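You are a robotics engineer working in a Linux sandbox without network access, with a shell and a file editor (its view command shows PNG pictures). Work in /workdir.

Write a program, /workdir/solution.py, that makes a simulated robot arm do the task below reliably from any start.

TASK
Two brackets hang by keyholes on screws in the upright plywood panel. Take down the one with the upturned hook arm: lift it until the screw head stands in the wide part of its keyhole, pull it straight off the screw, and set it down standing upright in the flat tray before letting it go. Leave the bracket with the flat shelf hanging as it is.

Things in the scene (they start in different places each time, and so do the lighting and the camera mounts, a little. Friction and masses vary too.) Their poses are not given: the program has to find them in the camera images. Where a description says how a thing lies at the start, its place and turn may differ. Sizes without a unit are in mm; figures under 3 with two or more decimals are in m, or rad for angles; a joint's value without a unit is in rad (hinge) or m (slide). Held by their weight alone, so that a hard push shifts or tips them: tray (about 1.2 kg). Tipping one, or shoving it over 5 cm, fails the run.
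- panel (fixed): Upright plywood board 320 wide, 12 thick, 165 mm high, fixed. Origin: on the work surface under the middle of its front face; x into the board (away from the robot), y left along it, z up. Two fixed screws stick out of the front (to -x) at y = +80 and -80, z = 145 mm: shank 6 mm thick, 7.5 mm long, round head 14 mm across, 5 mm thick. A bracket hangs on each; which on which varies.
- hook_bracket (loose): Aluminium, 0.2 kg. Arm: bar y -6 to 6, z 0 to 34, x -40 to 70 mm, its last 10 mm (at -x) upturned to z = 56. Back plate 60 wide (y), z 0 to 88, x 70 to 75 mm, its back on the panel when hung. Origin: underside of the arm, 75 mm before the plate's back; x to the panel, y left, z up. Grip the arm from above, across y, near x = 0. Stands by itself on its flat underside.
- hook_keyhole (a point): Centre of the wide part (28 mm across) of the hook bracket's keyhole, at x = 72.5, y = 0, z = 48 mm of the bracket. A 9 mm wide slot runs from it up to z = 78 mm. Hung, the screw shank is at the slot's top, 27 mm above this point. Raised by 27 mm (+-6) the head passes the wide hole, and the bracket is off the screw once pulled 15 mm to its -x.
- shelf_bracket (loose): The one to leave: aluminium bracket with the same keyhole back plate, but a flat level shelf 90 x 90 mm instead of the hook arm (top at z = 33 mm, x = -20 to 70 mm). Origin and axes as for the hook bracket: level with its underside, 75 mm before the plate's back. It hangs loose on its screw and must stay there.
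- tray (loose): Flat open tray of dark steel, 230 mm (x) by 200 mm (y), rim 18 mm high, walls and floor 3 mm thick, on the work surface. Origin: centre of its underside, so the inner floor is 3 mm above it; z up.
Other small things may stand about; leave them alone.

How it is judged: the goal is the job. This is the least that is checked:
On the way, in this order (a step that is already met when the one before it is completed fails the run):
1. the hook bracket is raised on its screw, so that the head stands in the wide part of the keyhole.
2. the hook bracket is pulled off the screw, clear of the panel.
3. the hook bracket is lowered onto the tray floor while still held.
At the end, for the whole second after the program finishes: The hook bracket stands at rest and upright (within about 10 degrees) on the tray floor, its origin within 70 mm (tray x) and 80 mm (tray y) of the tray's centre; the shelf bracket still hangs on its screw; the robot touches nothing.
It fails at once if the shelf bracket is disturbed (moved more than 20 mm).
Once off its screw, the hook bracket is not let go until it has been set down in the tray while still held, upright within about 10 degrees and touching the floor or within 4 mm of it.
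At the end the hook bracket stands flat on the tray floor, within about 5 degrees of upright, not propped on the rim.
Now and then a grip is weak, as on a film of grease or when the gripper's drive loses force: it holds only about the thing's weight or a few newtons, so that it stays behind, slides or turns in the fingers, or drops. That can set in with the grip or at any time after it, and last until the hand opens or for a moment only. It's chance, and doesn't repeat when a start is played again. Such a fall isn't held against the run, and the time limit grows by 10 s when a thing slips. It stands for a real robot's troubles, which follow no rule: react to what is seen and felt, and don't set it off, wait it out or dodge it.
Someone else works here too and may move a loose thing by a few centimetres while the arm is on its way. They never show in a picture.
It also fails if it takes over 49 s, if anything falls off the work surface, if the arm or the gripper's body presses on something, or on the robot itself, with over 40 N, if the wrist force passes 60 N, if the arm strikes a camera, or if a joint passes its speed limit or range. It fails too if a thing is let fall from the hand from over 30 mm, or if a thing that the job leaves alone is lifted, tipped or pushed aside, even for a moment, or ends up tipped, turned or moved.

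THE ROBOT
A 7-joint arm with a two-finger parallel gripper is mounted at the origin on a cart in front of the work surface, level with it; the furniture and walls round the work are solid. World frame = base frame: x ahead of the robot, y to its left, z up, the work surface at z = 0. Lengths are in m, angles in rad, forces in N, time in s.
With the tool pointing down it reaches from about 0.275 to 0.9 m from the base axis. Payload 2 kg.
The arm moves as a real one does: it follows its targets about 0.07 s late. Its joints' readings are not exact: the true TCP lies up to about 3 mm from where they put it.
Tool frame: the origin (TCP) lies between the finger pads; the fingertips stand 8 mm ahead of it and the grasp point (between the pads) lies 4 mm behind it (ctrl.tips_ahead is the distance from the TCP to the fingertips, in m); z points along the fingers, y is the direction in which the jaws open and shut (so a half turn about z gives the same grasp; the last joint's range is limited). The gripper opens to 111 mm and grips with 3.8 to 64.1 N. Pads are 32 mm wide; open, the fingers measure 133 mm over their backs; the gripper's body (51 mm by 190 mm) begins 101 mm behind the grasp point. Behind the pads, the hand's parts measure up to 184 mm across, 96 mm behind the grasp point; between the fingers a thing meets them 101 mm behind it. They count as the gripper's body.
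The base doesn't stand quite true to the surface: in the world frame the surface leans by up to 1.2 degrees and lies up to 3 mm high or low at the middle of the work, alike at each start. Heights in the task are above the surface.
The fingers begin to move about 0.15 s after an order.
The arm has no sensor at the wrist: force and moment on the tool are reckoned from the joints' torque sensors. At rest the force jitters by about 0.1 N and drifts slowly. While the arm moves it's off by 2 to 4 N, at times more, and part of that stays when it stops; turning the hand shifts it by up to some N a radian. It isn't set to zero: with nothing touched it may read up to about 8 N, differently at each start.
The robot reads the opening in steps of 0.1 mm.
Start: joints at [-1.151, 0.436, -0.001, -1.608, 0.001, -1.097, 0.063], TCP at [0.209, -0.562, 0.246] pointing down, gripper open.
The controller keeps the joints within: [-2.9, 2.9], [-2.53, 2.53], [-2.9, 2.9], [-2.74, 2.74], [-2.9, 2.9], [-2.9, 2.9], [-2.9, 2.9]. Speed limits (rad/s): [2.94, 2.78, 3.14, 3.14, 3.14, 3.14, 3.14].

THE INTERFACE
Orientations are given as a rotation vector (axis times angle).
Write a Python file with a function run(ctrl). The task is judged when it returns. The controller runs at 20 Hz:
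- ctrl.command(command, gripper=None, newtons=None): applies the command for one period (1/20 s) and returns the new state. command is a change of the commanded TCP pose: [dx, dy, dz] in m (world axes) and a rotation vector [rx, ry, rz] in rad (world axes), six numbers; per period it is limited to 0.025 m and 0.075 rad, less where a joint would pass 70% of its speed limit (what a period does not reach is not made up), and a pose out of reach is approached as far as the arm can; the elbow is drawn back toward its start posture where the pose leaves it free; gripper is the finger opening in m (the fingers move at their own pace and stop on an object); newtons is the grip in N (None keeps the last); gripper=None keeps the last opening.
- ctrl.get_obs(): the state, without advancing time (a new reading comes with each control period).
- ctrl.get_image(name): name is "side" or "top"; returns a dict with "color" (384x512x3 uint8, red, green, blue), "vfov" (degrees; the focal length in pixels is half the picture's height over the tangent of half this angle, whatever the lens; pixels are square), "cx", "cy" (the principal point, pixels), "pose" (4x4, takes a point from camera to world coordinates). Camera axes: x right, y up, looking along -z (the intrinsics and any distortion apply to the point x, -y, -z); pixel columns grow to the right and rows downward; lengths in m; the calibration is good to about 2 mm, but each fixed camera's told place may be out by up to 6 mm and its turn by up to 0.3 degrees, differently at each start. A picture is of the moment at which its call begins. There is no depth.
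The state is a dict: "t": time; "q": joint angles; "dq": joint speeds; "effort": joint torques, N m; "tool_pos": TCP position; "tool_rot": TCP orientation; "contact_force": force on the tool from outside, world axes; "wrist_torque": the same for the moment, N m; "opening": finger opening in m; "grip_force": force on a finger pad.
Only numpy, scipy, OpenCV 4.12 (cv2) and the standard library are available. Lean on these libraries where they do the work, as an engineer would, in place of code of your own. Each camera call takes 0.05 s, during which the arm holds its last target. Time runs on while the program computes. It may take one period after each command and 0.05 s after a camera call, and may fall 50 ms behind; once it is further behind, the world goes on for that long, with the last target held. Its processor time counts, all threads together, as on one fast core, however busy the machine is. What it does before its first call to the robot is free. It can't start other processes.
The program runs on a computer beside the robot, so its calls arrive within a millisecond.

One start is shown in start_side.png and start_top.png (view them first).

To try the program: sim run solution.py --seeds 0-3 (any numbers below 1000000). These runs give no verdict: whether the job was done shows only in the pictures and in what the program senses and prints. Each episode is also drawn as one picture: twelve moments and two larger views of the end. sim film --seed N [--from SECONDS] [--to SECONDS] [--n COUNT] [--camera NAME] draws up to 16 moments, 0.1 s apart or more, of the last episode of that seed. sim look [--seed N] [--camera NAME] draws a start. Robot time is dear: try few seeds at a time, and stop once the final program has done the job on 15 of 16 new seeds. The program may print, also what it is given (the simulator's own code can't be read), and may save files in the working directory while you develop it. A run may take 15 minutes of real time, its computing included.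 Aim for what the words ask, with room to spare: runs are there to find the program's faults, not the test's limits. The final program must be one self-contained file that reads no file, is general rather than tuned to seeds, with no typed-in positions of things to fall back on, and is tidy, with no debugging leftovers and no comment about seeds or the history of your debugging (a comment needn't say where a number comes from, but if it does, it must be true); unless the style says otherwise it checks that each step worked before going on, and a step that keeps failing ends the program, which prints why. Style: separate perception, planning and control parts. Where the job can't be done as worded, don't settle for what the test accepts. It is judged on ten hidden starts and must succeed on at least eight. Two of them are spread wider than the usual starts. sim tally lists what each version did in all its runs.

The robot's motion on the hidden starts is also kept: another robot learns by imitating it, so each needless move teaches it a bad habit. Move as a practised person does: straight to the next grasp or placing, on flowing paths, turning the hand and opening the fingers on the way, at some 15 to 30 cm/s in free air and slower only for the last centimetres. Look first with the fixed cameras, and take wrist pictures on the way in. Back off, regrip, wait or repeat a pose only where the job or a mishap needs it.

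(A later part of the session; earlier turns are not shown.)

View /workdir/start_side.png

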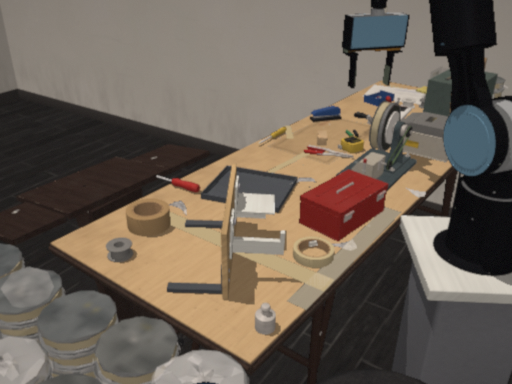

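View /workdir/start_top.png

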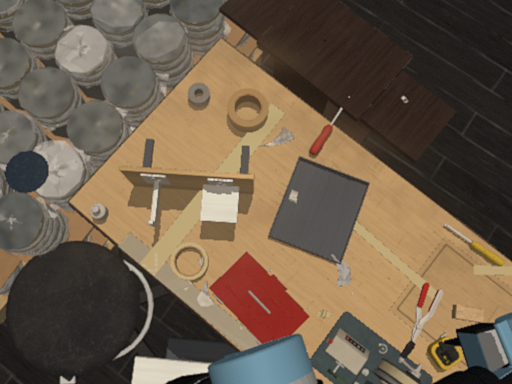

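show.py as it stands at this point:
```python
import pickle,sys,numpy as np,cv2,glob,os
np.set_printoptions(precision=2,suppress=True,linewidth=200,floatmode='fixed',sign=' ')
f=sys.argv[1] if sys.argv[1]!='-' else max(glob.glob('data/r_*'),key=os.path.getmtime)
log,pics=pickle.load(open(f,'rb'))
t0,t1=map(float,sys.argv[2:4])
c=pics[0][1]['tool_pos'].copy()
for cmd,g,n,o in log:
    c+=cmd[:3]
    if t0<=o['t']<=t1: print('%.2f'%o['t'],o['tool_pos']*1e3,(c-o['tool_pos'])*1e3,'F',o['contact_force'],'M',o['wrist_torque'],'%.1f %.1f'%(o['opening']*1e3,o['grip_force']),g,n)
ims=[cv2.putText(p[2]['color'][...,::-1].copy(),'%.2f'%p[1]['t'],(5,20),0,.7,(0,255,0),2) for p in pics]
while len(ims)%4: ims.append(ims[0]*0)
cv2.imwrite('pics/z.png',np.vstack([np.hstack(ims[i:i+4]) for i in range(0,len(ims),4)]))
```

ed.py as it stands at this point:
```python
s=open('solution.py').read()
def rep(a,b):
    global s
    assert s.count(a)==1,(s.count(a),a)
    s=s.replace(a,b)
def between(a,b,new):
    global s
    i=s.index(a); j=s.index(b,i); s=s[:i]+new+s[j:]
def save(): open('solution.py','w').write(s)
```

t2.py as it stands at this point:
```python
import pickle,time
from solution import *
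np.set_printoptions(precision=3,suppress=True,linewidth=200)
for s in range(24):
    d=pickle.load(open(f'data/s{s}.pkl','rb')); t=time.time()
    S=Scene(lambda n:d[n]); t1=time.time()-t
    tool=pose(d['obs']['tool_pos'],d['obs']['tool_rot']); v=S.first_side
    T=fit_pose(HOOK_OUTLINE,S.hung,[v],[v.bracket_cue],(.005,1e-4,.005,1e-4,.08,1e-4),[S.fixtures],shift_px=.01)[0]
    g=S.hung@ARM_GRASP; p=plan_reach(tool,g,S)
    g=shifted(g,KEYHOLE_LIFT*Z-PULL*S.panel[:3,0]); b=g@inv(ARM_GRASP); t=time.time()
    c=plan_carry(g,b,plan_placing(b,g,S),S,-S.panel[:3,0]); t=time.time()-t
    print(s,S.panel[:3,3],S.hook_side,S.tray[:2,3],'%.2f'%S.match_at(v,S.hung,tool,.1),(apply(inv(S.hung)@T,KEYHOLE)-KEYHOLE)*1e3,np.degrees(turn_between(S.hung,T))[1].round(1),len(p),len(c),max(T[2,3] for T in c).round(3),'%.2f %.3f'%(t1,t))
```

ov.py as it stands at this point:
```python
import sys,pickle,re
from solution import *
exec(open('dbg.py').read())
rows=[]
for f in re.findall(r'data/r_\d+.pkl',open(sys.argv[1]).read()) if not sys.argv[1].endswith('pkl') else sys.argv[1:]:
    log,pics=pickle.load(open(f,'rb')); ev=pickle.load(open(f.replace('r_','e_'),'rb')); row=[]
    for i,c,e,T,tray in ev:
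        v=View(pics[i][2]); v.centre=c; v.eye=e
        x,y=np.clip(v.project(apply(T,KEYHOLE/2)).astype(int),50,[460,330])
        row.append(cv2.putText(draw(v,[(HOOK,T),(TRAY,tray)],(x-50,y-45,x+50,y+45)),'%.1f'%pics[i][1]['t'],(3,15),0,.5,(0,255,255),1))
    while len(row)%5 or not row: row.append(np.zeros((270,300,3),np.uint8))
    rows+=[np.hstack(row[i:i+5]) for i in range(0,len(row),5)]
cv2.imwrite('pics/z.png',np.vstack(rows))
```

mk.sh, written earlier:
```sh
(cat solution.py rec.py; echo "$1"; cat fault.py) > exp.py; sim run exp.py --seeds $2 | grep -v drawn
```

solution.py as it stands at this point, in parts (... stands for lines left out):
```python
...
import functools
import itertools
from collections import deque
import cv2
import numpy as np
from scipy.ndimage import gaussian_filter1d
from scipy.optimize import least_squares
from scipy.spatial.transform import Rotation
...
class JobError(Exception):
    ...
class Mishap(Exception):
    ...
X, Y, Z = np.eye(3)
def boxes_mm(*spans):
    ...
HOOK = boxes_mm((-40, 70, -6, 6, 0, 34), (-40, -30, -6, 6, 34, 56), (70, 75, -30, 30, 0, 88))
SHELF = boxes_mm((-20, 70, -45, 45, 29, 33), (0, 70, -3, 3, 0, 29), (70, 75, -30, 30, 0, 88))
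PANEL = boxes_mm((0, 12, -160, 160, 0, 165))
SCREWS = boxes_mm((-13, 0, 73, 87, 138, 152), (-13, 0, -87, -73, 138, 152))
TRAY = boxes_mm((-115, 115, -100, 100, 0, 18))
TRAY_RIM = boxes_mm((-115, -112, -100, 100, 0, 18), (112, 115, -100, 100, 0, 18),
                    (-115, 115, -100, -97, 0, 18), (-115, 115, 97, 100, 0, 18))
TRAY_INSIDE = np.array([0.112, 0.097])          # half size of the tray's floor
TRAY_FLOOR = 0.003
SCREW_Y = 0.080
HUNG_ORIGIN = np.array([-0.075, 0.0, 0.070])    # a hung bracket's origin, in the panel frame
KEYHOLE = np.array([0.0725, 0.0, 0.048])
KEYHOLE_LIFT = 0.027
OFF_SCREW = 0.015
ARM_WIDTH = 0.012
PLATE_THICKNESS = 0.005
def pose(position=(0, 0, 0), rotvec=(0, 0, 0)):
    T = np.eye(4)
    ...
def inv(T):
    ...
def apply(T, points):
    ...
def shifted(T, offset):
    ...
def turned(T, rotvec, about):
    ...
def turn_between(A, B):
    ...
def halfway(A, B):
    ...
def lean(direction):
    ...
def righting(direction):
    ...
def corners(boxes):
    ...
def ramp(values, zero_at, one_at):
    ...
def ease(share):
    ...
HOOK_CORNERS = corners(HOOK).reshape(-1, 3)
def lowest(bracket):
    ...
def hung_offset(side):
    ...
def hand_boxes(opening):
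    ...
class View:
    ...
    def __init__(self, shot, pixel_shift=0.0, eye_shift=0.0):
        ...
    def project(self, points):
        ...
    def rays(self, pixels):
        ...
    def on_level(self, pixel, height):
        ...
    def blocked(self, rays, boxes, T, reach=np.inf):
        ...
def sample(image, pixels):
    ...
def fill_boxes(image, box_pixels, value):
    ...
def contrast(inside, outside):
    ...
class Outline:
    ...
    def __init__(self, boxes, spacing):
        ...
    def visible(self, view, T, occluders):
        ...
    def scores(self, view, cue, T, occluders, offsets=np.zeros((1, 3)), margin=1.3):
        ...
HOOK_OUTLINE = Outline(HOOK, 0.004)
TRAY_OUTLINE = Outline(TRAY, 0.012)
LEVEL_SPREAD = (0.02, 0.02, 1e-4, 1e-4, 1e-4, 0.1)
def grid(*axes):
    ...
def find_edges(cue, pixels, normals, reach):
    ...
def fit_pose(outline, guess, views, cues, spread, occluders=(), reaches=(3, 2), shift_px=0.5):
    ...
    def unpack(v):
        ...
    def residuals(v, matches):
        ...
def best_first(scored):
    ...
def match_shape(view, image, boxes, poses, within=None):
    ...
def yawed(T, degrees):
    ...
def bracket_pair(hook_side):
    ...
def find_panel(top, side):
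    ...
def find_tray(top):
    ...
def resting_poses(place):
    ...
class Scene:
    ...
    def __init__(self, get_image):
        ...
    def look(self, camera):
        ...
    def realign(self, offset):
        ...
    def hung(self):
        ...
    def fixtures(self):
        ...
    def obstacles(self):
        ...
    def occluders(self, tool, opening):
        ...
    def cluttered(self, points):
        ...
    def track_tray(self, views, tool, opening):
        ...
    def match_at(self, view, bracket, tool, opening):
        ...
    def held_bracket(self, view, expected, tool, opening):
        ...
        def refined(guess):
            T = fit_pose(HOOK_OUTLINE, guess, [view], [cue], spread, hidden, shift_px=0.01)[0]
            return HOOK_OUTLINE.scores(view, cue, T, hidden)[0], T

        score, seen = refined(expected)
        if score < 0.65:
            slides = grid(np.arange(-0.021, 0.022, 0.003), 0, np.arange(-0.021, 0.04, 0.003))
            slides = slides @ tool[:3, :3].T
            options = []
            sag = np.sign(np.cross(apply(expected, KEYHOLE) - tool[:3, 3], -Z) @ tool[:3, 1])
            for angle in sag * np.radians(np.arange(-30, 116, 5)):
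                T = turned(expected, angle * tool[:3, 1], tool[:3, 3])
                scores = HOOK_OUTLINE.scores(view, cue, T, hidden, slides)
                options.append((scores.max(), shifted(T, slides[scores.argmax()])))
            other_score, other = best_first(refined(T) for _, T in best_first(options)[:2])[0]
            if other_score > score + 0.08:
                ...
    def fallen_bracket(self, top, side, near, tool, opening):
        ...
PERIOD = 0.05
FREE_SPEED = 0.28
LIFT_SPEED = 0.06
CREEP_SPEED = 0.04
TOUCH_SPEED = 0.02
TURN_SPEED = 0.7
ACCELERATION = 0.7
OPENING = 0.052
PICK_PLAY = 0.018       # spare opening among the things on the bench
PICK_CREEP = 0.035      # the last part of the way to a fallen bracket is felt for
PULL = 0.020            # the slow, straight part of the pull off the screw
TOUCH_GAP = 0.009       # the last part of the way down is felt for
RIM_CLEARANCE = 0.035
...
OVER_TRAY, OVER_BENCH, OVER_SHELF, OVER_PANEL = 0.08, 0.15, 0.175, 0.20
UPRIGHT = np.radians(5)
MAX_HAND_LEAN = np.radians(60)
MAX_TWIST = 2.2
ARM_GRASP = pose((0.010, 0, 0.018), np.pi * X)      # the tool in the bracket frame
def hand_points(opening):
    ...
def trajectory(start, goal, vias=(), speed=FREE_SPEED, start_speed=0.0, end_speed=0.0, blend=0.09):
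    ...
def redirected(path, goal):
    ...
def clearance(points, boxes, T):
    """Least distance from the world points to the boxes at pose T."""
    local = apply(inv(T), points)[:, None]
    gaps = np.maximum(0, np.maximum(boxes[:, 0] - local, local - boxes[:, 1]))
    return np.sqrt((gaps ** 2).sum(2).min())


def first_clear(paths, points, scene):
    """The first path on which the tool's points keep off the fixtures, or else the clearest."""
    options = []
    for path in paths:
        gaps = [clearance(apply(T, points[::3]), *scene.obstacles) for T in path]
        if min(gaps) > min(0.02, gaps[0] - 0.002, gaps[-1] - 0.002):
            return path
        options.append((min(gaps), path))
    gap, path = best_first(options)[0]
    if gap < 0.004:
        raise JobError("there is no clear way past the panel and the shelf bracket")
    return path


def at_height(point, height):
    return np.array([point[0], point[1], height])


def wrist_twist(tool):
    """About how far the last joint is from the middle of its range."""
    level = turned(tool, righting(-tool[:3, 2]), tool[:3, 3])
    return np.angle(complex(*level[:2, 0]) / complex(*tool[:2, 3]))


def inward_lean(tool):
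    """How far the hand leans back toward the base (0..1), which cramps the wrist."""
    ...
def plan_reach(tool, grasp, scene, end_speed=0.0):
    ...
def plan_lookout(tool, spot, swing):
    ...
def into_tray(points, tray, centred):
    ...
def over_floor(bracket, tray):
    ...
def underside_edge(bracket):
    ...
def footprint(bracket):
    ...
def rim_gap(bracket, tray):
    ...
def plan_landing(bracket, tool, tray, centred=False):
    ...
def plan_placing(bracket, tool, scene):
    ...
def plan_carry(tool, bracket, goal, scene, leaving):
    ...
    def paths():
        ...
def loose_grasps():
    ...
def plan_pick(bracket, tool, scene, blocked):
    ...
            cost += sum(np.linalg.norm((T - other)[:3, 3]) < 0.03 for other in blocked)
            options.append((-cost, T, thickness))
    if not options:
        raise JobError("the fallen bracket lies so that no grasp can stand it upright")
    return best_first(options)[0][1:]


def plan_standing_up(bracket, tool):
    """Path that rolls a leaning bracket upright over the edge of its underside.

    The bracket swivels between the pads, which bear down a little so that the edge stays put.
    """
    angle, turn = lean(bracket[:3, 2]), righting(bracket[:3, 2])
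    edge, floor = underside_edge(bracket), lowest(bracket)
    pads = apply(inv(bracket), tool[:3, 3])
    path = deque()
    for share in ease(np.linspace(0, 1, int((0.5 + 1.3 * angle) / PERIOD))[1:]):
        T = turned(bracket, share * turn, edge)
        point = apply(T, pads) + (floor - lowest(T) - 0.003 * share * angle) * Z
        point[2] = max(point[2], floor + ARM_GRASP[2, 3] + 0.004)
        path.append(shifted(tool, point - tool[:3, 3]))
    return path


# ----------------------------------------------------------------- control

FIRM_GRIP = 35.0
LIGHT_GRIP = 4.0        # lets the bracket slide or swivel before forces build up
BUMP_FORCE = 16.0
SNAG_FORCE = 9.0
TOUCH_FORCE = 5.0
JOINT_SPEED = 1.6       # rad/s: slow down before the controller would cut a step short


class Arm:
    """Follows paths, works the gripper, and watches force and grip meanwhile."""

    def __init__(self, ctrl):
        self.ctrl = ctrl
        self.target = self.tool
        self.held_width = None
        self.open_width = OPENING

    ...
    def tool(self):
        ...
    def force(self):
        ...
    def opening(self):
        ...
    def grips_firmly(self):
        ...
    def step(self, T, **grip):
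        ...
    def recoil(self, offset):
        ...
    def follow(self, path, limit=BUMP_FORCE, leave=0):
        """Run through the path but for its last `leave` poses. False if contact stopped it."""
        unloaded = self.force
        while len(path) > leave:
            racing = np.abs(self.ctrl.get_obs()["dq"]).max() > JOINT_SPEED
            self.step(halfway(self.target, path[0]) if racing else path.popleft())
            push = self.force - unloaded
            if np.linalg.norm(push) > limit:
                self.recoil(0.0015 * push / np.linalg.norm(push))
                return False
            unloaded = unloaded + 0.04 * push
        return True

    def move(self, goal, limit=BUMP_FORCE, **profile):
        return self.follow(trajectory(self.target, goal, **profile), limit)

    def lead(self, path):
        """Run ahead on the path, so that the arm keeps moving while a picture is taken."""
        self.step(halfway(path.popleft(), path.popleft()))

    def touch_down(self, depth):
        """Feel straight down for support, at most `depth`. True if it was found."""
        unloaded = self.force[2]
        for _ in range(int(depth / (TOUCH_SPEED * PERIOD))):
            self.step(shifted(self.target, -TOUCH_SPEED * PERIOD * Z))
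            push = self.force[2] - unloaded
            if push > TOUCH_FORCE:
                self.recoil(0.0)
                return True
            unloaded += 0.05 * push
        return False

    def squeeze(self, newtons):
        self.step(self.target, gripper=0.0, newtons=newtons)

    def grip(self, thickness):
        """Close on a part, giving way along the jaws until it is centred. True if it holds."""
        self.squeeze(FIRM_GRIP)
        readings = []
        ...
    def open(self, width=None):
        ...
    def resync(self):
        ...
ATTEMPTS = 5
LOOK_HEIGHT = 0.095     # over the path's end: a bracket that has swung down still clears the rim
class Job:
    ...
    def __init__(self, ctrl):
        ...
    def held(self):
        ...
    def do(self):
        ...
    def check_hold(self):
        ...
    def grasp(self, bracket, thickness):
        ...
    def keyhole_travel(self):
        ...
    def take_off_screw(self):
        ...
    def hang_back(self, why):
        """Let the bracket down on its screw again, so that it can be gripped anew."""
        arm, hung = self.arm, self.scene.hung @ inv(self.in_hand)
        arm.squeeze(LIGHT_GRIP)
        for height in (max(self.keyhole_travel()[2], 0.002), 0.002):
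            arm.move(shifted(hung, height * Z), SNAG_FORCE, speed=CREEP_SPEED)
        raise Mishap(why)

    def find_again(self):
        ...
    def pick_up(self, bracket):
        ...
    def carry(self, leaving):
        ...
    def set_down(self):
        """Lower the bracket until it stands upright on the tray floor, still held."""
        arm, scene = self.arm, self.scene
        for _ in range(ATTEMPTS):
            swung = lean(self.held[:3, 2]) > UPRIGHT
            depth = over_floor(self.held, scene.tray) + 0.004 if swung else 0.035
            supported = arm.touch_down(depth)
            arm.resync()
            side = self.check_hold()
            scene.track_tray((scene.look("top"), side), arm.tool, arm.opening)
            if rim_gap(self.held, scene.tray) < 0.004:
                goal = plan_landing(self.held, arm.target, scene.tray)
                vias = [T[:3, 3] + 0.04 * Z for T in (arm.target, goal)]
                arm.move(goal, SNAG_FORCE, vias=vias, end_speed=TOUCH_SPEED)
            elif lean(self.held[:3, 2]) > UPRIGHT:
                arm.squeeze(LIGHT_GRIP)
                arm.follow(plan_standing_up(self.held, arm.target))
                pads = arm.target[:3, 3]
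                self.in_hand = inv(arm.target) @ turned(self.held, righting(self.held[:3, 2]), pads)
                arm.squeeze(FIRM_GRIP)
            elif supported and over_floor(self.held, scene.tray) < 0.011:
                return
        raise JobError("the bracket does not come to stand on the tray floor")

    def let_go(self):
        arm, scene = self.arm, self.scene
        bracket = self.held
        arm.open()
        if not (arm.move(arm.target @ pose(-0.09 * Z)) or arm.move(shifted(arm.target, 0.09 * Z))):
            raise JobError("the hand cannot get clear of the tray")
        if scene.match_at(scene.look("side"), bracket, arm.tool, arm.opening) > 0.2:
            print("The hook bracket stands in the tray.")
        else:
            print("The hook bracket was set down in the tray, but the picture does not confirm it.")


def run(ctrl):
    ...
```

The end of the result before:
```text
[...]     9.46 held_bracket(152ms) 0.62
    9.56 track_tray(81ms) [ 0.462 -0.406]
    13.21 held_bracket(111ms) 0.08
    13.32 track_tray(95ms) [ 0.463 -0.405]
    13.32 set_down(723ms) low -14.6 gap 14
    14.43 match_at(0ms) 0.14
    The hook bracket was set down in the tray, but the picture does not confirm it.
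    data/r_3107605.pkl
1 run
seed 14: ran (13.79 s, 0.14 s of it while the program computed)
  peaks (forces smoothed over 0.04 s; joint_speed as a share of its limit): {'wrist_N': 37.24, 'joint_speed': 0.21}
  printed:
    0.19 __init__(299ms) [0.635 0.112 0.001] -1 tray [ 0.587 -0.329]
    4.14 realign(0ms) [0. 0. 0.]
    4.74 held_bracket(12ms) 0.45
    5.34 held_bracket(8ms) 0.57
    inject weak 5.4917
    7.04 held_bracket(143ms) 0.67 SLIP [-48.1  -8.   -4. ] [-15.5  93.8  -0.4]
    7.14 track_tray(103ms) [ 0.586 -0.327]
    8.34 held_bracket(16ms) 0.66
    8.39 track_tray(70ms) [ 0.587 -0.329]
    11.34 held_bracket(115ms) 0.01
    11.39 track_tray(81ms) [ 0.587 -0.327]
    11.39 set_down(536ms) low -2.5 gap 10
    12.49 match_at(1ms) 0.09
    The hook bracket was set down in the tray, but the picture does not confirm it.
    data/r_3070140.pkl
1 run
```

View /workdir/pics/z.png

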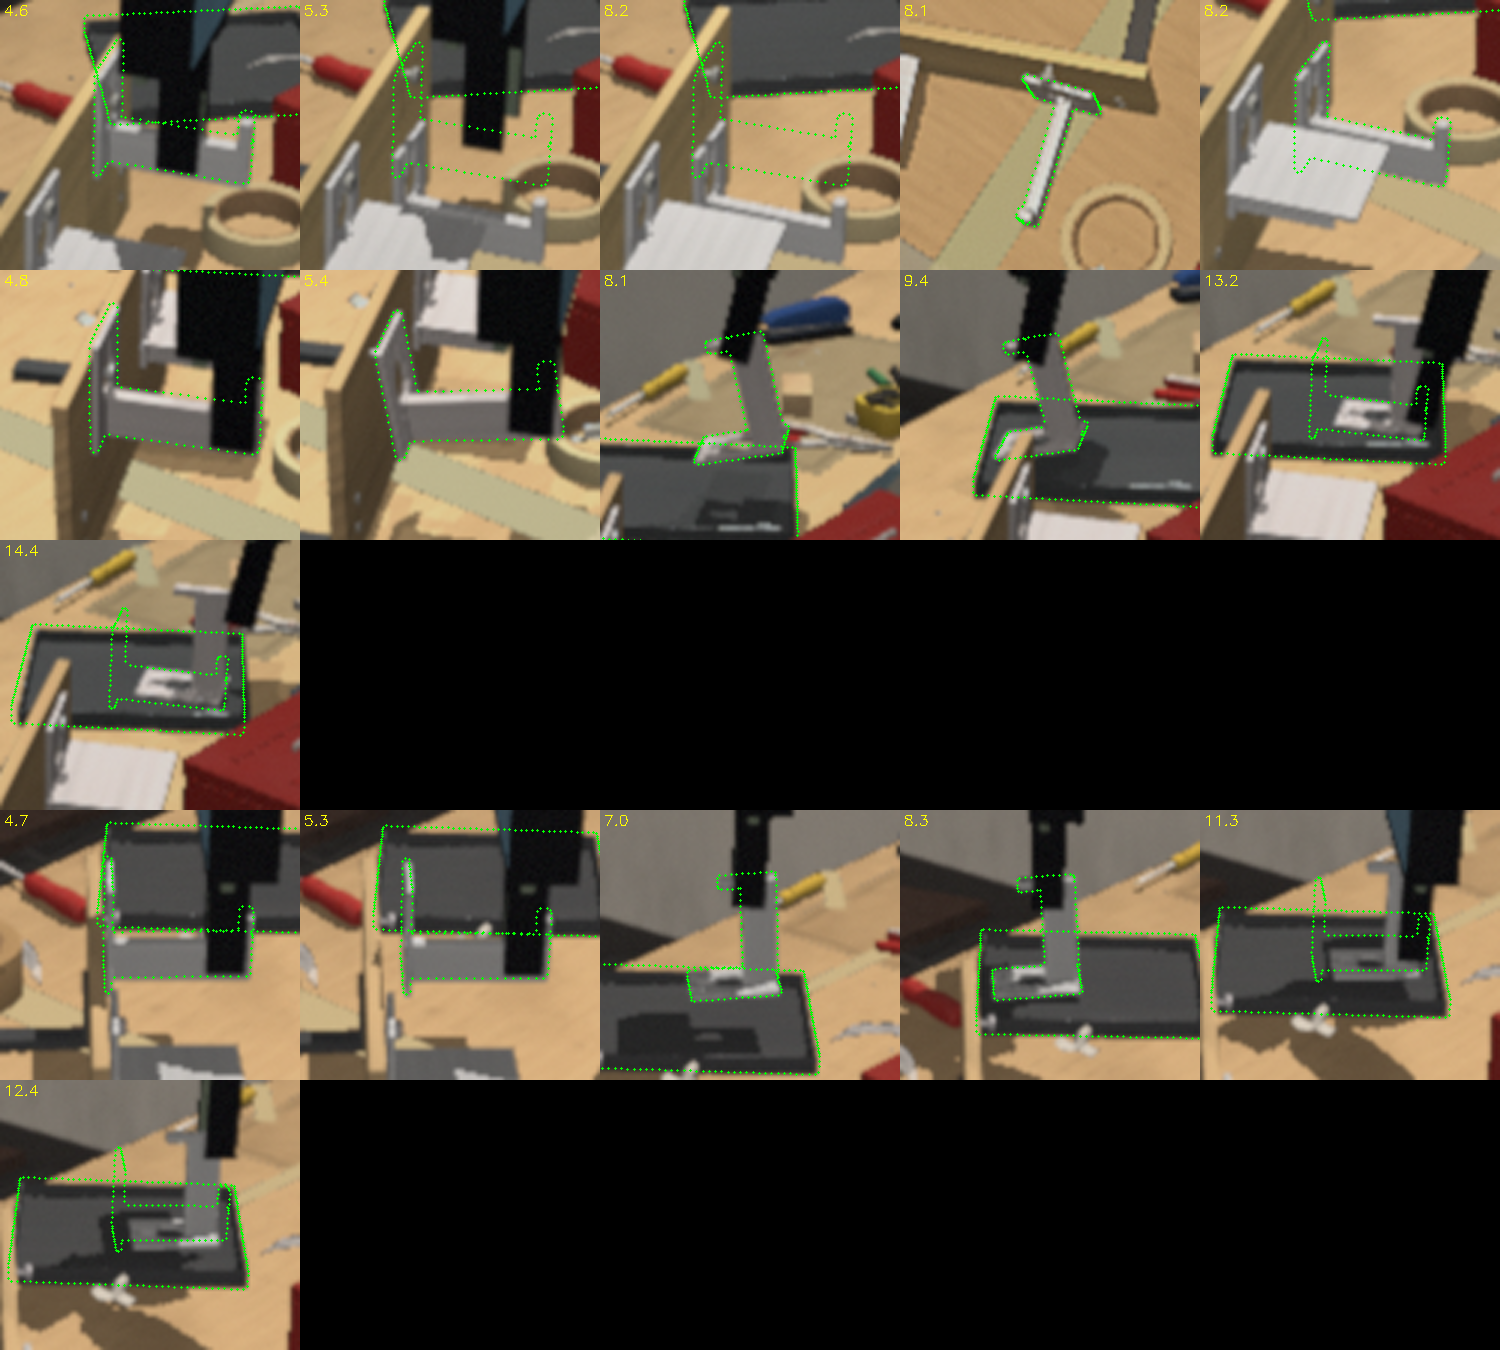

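```bash
cd /workdir; python3 show.py data/r_3128026.pkl 12.2 15 | cut -c1-80; cat > t8.py <<'E'
import pickle
import solution
from solution import *
np.set_printoptions(precision=3,suppress=True,linewidth=200)
log,pics=pickle.load(open('data/r_3128026.pkl','rb')); it=iter(pics); S=Scene(lambda n:next(it)[2])
B=pickle.load(open('data/e_3128026.pkl','rb'))[-1][3]
print(apply(inv(S.panel)@B,HOOK_CORNERS[-8:]))
G,_=plan_pick(B,pose((.4,.3,.26),np.pi*X),S,[])
def fc(paths,points,scene):
    for p in paths: print(np.round([1e3*clearance(apply(T, points[::3]), *scene.obstacles) for T in p][:28]))
solution.first_clear=fc
plan_carry(G,B,plan_placing(B,G,S),S,Z)
E
python3 t8.py
```

```text
12.22 [ 501.64   61.21   24.66] [-0.00  0.06 -2.31] F [-1.30 -4.04  4.96] M [ 0.
12.28 [ 501.58   61.23   22.79] [ 0.06  0.05 -1.23] F [-1.69 -3.54  4.59] M [ 0.
12.32 [ 501.31   61.25   21.36] [ 0.33  0.04  0.21] F [-1.45 -3.47  4.30] M [ 0.
12.38 [ 500.99   61.26   20.72] [ 0.65  0.03  0.84] F [-1.48 -3.18  4.01] M [ 0.
12.43 [ 500.98   61.24   20.68] [ 0.66  0.05  0.88] F [-1.26 -3.23  4.48] M [ 0.
12.47 [ 501.05   61.16   20.69] [ 0.59  0.12  0.87] F [-1.32 -3.36  4.17] M [ 0.
12.53 [ 501.00   61.06   20.73] [ 0.64  0.23  0.83] F [-3.39 -4.92  5.19] M [ 0.
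12.57 [ 501.12   61.14   20.87] [ 0.40 -0.26  0.68] F [-1.59 -3.46  2.97] M [ 0.
12.62 [ 501.06   61.09   20.97] [ 0.47 -0.22  0.58] F [-1.69 -3.49  1.90] M [ 0.
12.68 [ 501.01   60.96   21.10] [ 0.51 -0.08  1.29] F [-1.66 -3.46  1.51] M [ 0.
12.72 [ 501.10   60.83   21.57] [ 0.43  0.04  3.32] F [-1.78 -3.13  1.00] M [ 0.
12.78 [ 500.58   60.75   22.98] [ 0.94  0.13  5.79] F [-2.09 -3.38  0.49] M [ 0.
12.82 [ 499.68   60.76   25.77] [ 1.84  0.12  5.78] F [-2.39 -3.72  1.04] M [ 0.
12.88 [ 499.82   60.90   29.49] [ 1.70 -0.02  4.98] F [-2.90 -2.91  1.04] M [ 0.
12.93 [ 500.70   60.95   33.48] [ 0.83 -0.07  5.55] F [-2.46 -2.57  0.99] M [ 0.
12.97 [ 501.12   60.84   37.91] [ 0.40 -0.08  7.48] F [-2.22 -2.09  0.49] M [ 0.
13.03 [ 500.84   60.59   43.42] [ 0.60 -0.79  9.99] F [-2.88 -2.65 -0.30] M [ 0.
13.07 [ 500.38   60.00   50.54] [ 0.91 -2.29 12.48] F [-2.97 -1.86  0.12] M [ 0.
13.12 [ 500.05   58.73   59.45] [ 1.01 -4.31 14.66] F [-2.59 -2.75  0.10] M [ 0.
13.18 [ 499.77   56.54   70.11] [ 0.96 -6.63 16.51] F [-1.55 -2.46  0.35] M [ 0.
13.22 [ 496.99   53.37   81.63] [ 3.36 -8.76 17.90] F [-14.54   5.71 -25.42] M [
13.28 [ 491.09   50.55   91.92] [  5.02   3.76 -11.78] F [-19.58   5.45 -12.57] 
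[[-0.01  -0.11   0.001]
 [-0.009 -0.111  0.089]
 [-0.005 -0.05   0.002]
 [-0.004 -0.051  0.09 ]
 [-0.005 -0.11   0.001]
 [-0.004 -0.111  0.089]
 [ 0.    -0.05   0.002]
 [ 0.001 -0.052  0.09 ]]
[  0.   0.   0.   0.   0.   0.   0.   0.   0.   0.   0.   0.   0.   0.   0.   0.   0.   0.  10.  24.  38.  52.  66.  79.  93. 107. 117. 124.]
[  0.   0.   0.   0.   0.   0.   0.   0.   0.   0.   0.   0.   0.   0.   0.   0.   0.   0.   0.  12.  26.  40.  54.  67.  81.  95. 108. 119.]
[ 0.  0.  0.  0.  0.  0.  0.  0.  0.  0.  0.  0.  0.  0.  0.  0.  0.  0.  0.  0.  0.  0. 12. 26. 39. 53. 67. 81.]
[ 2.  7. 13. 20. 29. 37. 40. 41. 42. 45. 48. 51. 51. 50. 48. 45. 42. 40. 37. 35. 37. 39. 35. 31. 27. 28. 35. 45.]
[ 2.  6. 12. 20. 29. 36. 40. 41. 42. 45. 48. 51. 51. 51. 50. 48. 47. 47. 47. 47. 50. 57. 59. 59. 57. 57. 59. 64.]
[  0.   0.   0.   0.   0.   0.   0.   0.   0.   0.   0.   0.   0.   0.   0.   5.  13.  20.  26.  31.  34.  39.  47.  57.  69.  81.  94. 107.]
[ 0.  0.  0.  0.  0.  0.  0.  0.  0.  0.  0.  0.  0.  0.  0.  8. 17. 25. 30. 33. 35. 35. 36. 41. 49. 59. 71. 83.]
[ 0.  0.  0.  0.  0.  0.  0.  0.  0.  0.  0.  0.  0.  0.  0.  9. 17. 23. 28. 32. 34. 35. 35. 35. 36. 40. 47. 58.]
[ 2.  6. 12. 20. 28. 35. 38. 38. 40. 43. 47. 51. 52. 52. 49. 47. 46. 46. 47. 49. 52. 55. 54. 53. 51. 48. 46. 46.]
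[ 2.  7. 13. 20. 28. 35. 38. 38. 40. 44. 47. 51. 52. 52. 49. 48. 48. 50. 53. 57. 60. 64. 69. 70. 70. 69. 68. 68.]
```

```bash
cd /workdir; python3 - <<'E'
from ed import *
import ed
between("def first_clear","def at_height",'''def first_clear(paths, points, scene):
    """The first path on which the tool's points keep off the obstacles, or else the clearest.

    The room asked for tapers off toward the path's ends, which may be close to an obstacle.
    """
    options = []
    for path in paths:
        gaps = [clearance(apply(T, points[::3]), *scene.obstacles) for T in path]
        places = np.array(path)[:, :3, 3]
        from_ends = np.linalg.norm(places[:, None] - places[[0, -1]], axis=2).min(1)
        spare = np.min(gaps - np.minimum(0.02, 0.3 * from_ends))
        if spare > -0.001:
            return path
        options.append((spare, path))
    spare, path = best_first(options)[0]
    if spare < -0.015:
        raise JobError("there is no clear way past the panel and the shelf bracket")
    return path


''')
between("def plan_standing_up","# ------",'''def plan_standing_up(bracket, tool):
    """Path that rolls a leaning, lightly gripped bracket upright over the edge of its underside.

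    The hand turns with it until it leans so little that bearing down swivels it flat. One that
    leans too far for that is first laid on its back, where the hand can swivel the other way.
    """
    on_back, far, easy, hand_limit = np.radians([90, 62, 33, 28])
    angle = lean(bracket[:3, 2])
    axis = -righting(bracket[:3, 2]) / angle
    hand = -righting(-tool[:3, 2]) @ axis
    stages = [np.array([angle, hand])]      # how far the bracket and the hand lean
    if angle - hand > far:
        stages.append(np.array([on_back, hand_limit]))
    together = min(stages[-1][0] - easy, stages[-1][1] + hand_limit)
    stages.append(stages[-1] - max(together, 0))
    stages.append(stages[-1] * [0, 1])
    marks = np.concatenate([[0], np.cumsum(np.abs(np.diff(stages, axis=0)).max(1) + 1e-6)])

    edge, floor = underside_edge(bracket), lowest(bracket)
    pads = apply(inv(bracket), tool[:3, 3])
    path = deque()
    for share in ease(np.linspace(0, 1, int((0.4 + marks[-1] / TURN_SPEED) / PERIOD))[1:]):
        leans = [np.interp(share * marks[-1], marks, column) for column in np.transpose(stages)]
        T = turned(bracket, (leans[0] - angle) * axis, edge)
        point = apply(T, pads) + (floor - lowest(T)) * Z
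        point[2] = max(point[2], floor + ARM_GRASP[2, 3] + 0.004)   # fingertips off the floor
        path.append(turned(shifted(tool, point - tool[:3, 3]), (leans[1] - hand) * axis, point))
    return path


''')
rep("            if other_score > score + 0.08:","            if other_score > max(score + 0.08, 0.4):")
between("                arm.squeeze(LIGHT_GRIP)\n                arm.follow(plan_standing","        raise JobError(\"the bracket does not come",'''                self.stand_up()
                in_doubt = True
            elif supported and over_floor(self.held, scene.tray) < 0.011:
                if in_doubt and scene.match_at(side, self.held, arm.tool, arm.opening) < 0.15:
                    break
                return
''')
rep('''        for _ in range(ATTEMPTS):
            swung''','''        in_doubt = False
        for _ in range(ATTEMPTS):
            swung''')
rep("    def let_go(",'''    def stand_up(self):
        """Right a bracket that has swung in the fingers, without letting go of it."""
        arm = self.arm
        arm.squeeze(LIGHT_GRIP)
        arm.follow(plan_standing_up(self.held, arm.target))
        upright = turned(self.held, righting(self.held[:3, 2]), arm.target[:3, 3])
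        self.in_hand = inv(arm.target) @ upright
        arm.squeeze(2 * LIGHT_GRIP)

    def let_go(''')
save()
E
python3 t2.py | awk '{print $1,$(NF-4),$(NF-3),$(NF-2),$NF}' | tr '\n' ';'; echo
(sh mk.sh "MODE,DELAY,LEN='drop',12,1" 19; sh mk.sh "MODE,DELAY,LEN='weak',20,500;ARM_GRASP[0,3]=-0.02" 15;  sh mk.sh "MODE,DELAY,LEN='weak',26,25;ARM_GRASP[0,3]=-0.02" 14) > run.log; cat run.log; python3 ov.py run.log
```

View /workdir/pics/z.png

```text
0 61 43 0.168 0.013;1 68 45 0.168 0.014;2 63 40 0.168 0.009;3 64 50 0.168 0.018;4 61 44 0.168 0.012;5 61 41 0.168 0.012;6 69 52 0.193 0.014;7 63 47 0.168 0.023;8 72 55 0.193 0.011;9 75 64 0.193 0.034;10 72 56 0.193 0.011;11 68 55 0.193 0.031;12 62 40 0.168 0.012;13 66 53 0.168 0.019;14 70 46 0.168 0.010;15 71 63 0.193 0.030;16 67 47 0.168 0.012;17 61 41 0.168 0.011;18 66 48 0.168 0.022;19 66 47 0.168 0.011;20 67 52 0.193 0.013;21 75 65 0.193 0.015;22 65 46 0.168 0.012;23 60 42 0.168 0.011;
seed 19: ran (18.72 s, 0.88 s of it while the program computed)
  peaks (forces smoothed over 0.04 s; joint_speed as a share of its limit): {'wrist_N': 33.57, 'joint_speed': 0.22}
  printed:
    0.19 __init__(279ms) [0.582 0.122 0.001] -1 tray [ 0.491 -0.301]
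    3.99 realign(0ms) [0. 0. 0.]
    4.59 held_bracket(7ms) 0.69
    inject drop 4.5917
    Trying again: the bracket slipped out of the fingers.
    5.34 match_at(0ms) -0.24
    8.19 match_at(1ms) -0.26
    8.24 track_tray(92ms) [ 0.492 -0.3  ]
    8.88 fallen_bracket(1209ms) pos [0.492 0.064 0.003] up [-0.006  0.029  1.   ] low 0.002
    14.93 held_bracket(7ms) 0.59
    15.03 track_tray(98ms) [ 0.49  -0.298]
    16.27 held_bracket(103ms) 0.56
    16.38 track_tray(100ms) [ 0.49 -0.3 ]
    16.38 set_down(261ms) low 1.8 gap 52
    17.43 match_at(0ms) 0.65
    The hook bracket stands in the tray.
    data/r_3128026.pkl
1 run
seed 15: ran (16.25 s, 0.34 s of it while the program computed)
  peaks (forces smoothed over 0.04 s; joint_speed as a share of its limit): {'wrist_N': 76.29, 'joint_speed': 0.57}
  printed:
    0.19 __init__(281ms) [0.549 0.039 0.001] 1 tray [ 0.462 -0.405]
    4.24 realign(0ms) [-0.1 -0.5 -0. ]
    4.84 held_bracket(8ms) 0.73
    inject weak 5.2417
    5.44 held_bracket(145ms) 0.87 SLIP [-5.   0.9 -5.7] [ 1.9 10.1  0. ]
    8.09 held_bracket(99ms) 0.76 SLIP [-57.3  10.9  -5.5] [ 19.3 102.   -0.2]
    8.14 track_tray(75ms) [ 0.463 -0.405]
    9.34 held_bracket(19ms) 0.66 SLIP [ 2.1 -0.4 -1.8] [-0.7 -4.  -0. ]
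    9.44 track_tray(95ms) [ 0.462 -0.405]
    11.04 held_bracket(12ms) 0.63
    11.09 track_tray(83ms) [ 0.463 -0.405]
    15.19 held_bracket(139ms) 0.56 SLIP [-19.7   3.7  12.9] [ 0.9  4.9 -0. ]
    15.29 track_tray(102ms) [ 0.463 -0.405]
    15.64 held_bracket(107ms) 0.56
    15.69 track_tray(94ms) [ 0.463 -0.405]
    15.94 held_bracket(123ms) 0.65 SLIP [-4.   0.7  7.9] [0.8 4.4 0. ]
    16.04 track_tray(107ms) [ 0.463 -0.405]
    Stopped: the bracket does not come to stand on the tray floor.
    data/r_3107605.pkl
1 run
seed 14: stopped at 13.50 s: the force at the wrist passed 60 N (13.5 s, 0.32 s of it while the program computed)
  peaks (forces smoothed over 0.04 s; joint_speed as a share of its limit): {'wrist_N': 62.65, 'joint_speed': 0.52}
  printed:
    0.27 __init__(276ms) [0.635 0.112 0.001] -1 tray [ 0.587 -0.329]
    4.22 realign(0ms) [0. 0. 0.]
    4.82 held_bracket(11ms) 0.45
    5.42 held_bracket(11ms) 0.57
    inject weak 5.5667
    7.12 held_bracket(123ms) 0.67 SLIP [-48.   -8.   -3.9] [-15.5  94.   -0.4]
    7.17 track_tray(87ms) [ 0.586 -0.327]
    8.37 held_bracket(7ms) 0.65
    8.42 track_tray(95ms) [ 0.587 -0.329]
    12.52 held_bracket(131ms) 0.72 SLIP [-14.1  -2.4  17.6] [-1.2  6.8 -0. ]
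    12.57 track_tray(86ms) [ 0.588 -0.328]
    12.82 held_bracket(15ms) 0.72
    12.87 track_tray(91ms) [ 0.588 -0.328]
    13.17 held_bracket(11ms) 0.71
    13.27 track_tray(93ms) [ 0.594 -0.329]
    13.47 held_bracket(16ms) 0.70
1 run
```

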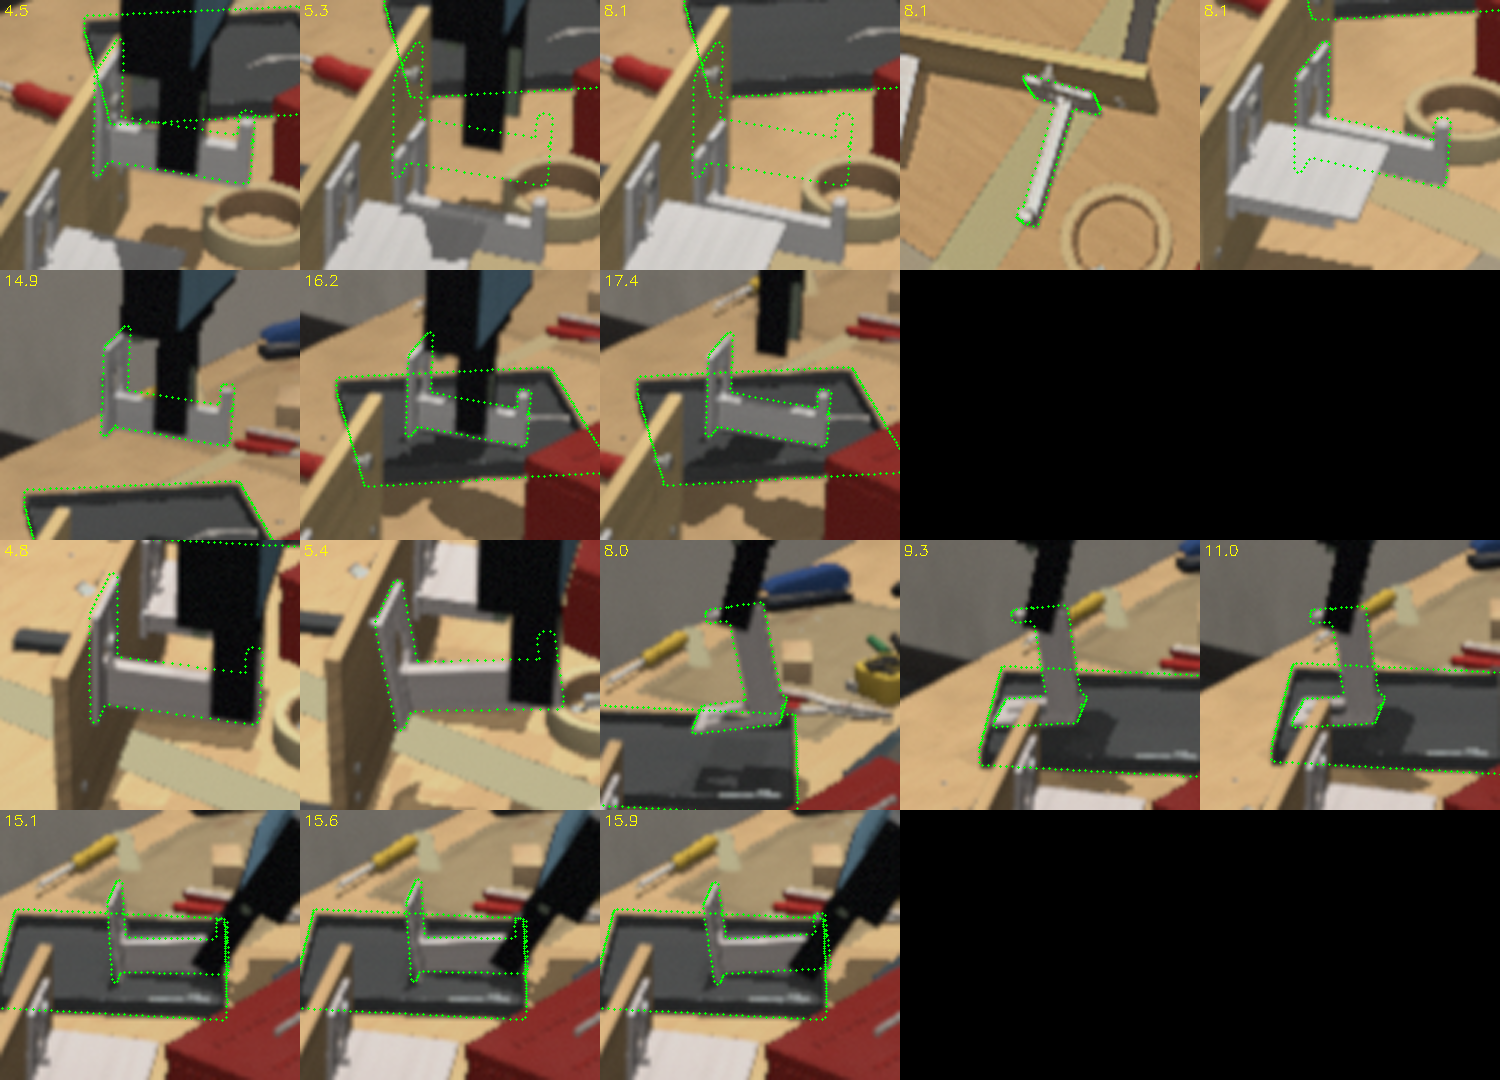

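```bash
cd /workdir; python3 - <<'E'
import pickle,numpy as np
log,_=pickle.load(open('data/r_3128026.pkl','rb'))
F=np.array([l[3]['contact_force'] for l in log]); i=np.linalg.norm(F-np.median(F,0),axis=1).argmax()
for l in log[i-4:i+4]: print(l[3]['t'],l[3]['tool_pos'].round(4),l[3]['contact_force'].round(1),l[3]['opening'])
from ed import *
between("        unloaded = self.force\n        while len(path)","    def move(",'''        unloaded = self.force
        while len(path) > leave:
            racing = np.abs(self.ctrl.get_obs()["dq"]).max() > JOINT_SPEED
            T = halfway(self.target, path[0]) if racing else path.popleft()
            ahead = (T - self.target)[:3, 3]
            ahead /= np.linalg.norm(ahead) + 1e-9
            self.step(T)
            push = self.force - unloaded
            if push @ ahead > 0.3 * np.linalg.norm(push) > 1.0:
                unloaded = self.force       # an earlier contact is being relieved
            elif np.linalg.norm(push) > limit:
                self.recoil(-0.0015 * ahead)
                return False
            else:
                unloaded = unloaded + 0.04 * push
        return True

''')
rep("def plan_standing_up(bracket, tool):","def plan_standing_up(bracket, tool, tray):")
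rep("can swivel the other way.\n","can swivel the other way.\n    While it comes down flat it is slid to the tray's middle.\n")
rep('''    pads = apply(inv(bracket), tool[:3, 3])
''','''    pads = apply(inv(bracket), tool[:3, 3])
    slide = into_tray(apply(turned(bracket, -angle * axis, edge), HOOK_CORNERS), tray, True)
''')
rep("        point = apply(T, pads) + (floor - lowest(T)) * Z\n","""        point = apply(T, pads) + (floor - lowest(T)) * Z
        point += slide * ease(ramp(leans[0] / min(angle, 1.3 * easy), 1.0, 0.1))
""")
rep("plan_standing_up(self.held, arm.target)","plan_standing_up(self.held, arm.target, self.scene.tray)")
rep('''            if rim_gap(self.held, scene.tray) < 0.004:
                goal = plan_landing(self.held, arm.target, scene.tray)
''','''            goal = plan_landing(self.held, arm.target, scene.tray)
            astray = np.linalg.norm((goal - arm.target)[:2, 3]) > 0.015
            if astray and rim_gap(self.held, scene.tray) < 0.004:
''')
save()
E
(sh mk.sh "MODE,DELAY,LEN='weak',20,500;ARM_GRASP[0,3]=-0.02" 15;  sh mk.sh "MODE,DELAY,LEN='weak',26,25;ARM_GRASP[0,3]=-0.02" 14) > run.log; cat run.log; python3 ov.py run.log
```

View /workdir/pics/z.png

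```text
15.975 [ 0.477  -0.2885  0.0254] [-2.9 -3.9  1. ] 0.011833999999999999
16.025 [ 0.4767 -0.2884  0.0239] [-2.9 -3.3  0.6] 0.011833999999999999
16.075 [ 0.4765 -0.2883  0.0225] [-3.2 -3.3  0.8] 0.011833999999999999
16.125 [ 0.4763 -0.2883  0.0213] [-2.9 -3.   3.1] 0.011833999999999999
16.175 [ 0.4763 -0.2885  0.0208] [-5.3  2.9 45.9] 0.011833999999999999
16.225 [ 0.4764 -0.2887  0.0208] [-5.7  1.4 37.8] 0.011833999999999999
16.425 [ 0.4764 -0.2887  0.0209] [-3.2 -2.7 15.5] 0.011833999999999999
16.475 [ 0.4764 -0.2887  0.0209] [-4.  -2.1 17.5] 0.011833999999999999
seed 15: ran (14.07 s, 0.12 s of it while the program computed)
  peaks (forces smoothed over 0.04 s; joint_speed as a share of its limit): {'wrist_N': 24.93, 'joint_speed': 0.25}
  printed:
    0.22 __init__(301ms) [0.549 0.039 0.001] 1 tray [ 0.462 -0.405]
    4.27 realign(0ms) [-0.1 -0.3 -0. ]
    4.87 held_bracket(104ms) 0.88 SLIP [ -0.6   0.2 -24.2] [0.  0.1 0. ]
    Trying again: the bracket did not rise with the hand.
    inject weak 5.2667
    5.47 match_at(0ms) 0.89
    6.62 realign(0ms) [0. 0. 0.]
    7.22 held_bracket(12ms) 0.82
    7.82 held_bracket(11ms) 0.76
    10.37 held_bracket(124ms) 0.31
    10.42 track_tray(86ms) [ 0.463 -0.402]
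    11.62 held_bracket(118ms) 0.49
    11.67 track_tray(72ms) [ 0.463 -0.404]
    11.67 set_down(256ms) low 2.6 gap 52
    12.77 match_at(1ms) 0.67
    The hook bracket stands in the tray.
    data/r_3107605.pkl
1 run
seed 14: ran (14.34 s, 0.09 s of it while the program computed)
  peaks (forces smoothed over 0.04 s; joint_speed as a share of its limit): {'wrist_N': 14.9, 'joint_speed': 0.51}
  printed:
    0.19 __init__(311ms) [0.635 0.112 0.001] -1 tray [ 0.587 -0.329]
    4.14 realign(0ms) [0. 0. 0.]
    4.74 held_bracket(12ms) 0.45
    5.34 held_bracket(12ms) 0.57
    inject weak 5.4917
    7.04 held_bracket(115ms) 0.67 SLIP [-48.1  -8.   -4. ] [-15.5  93.8  -0.4]
    7.09 track_tray(66ms) [ 0.586 -0.327]
    8.29 held_bracket(11ms) 0.66
    8.34 track_tray(99ms) [ 0.587 -0.329]
    11.89 held_bracket(131ms) 0.69 SLIP [-16.4  -2.8  -1.1] [ 0.  -0.2  0. ]
    11.94 track_tray(90ms) [ 0.588 -0.328]
    11.94 match_at(1ms) 0.69
    11.94 set_down(696ms) low -1.3 gap 37
    13.04 match_at(0ms) 0.70
    The hook bracket stands in the tray.
    data/r_3070140.pkl
1 run
```

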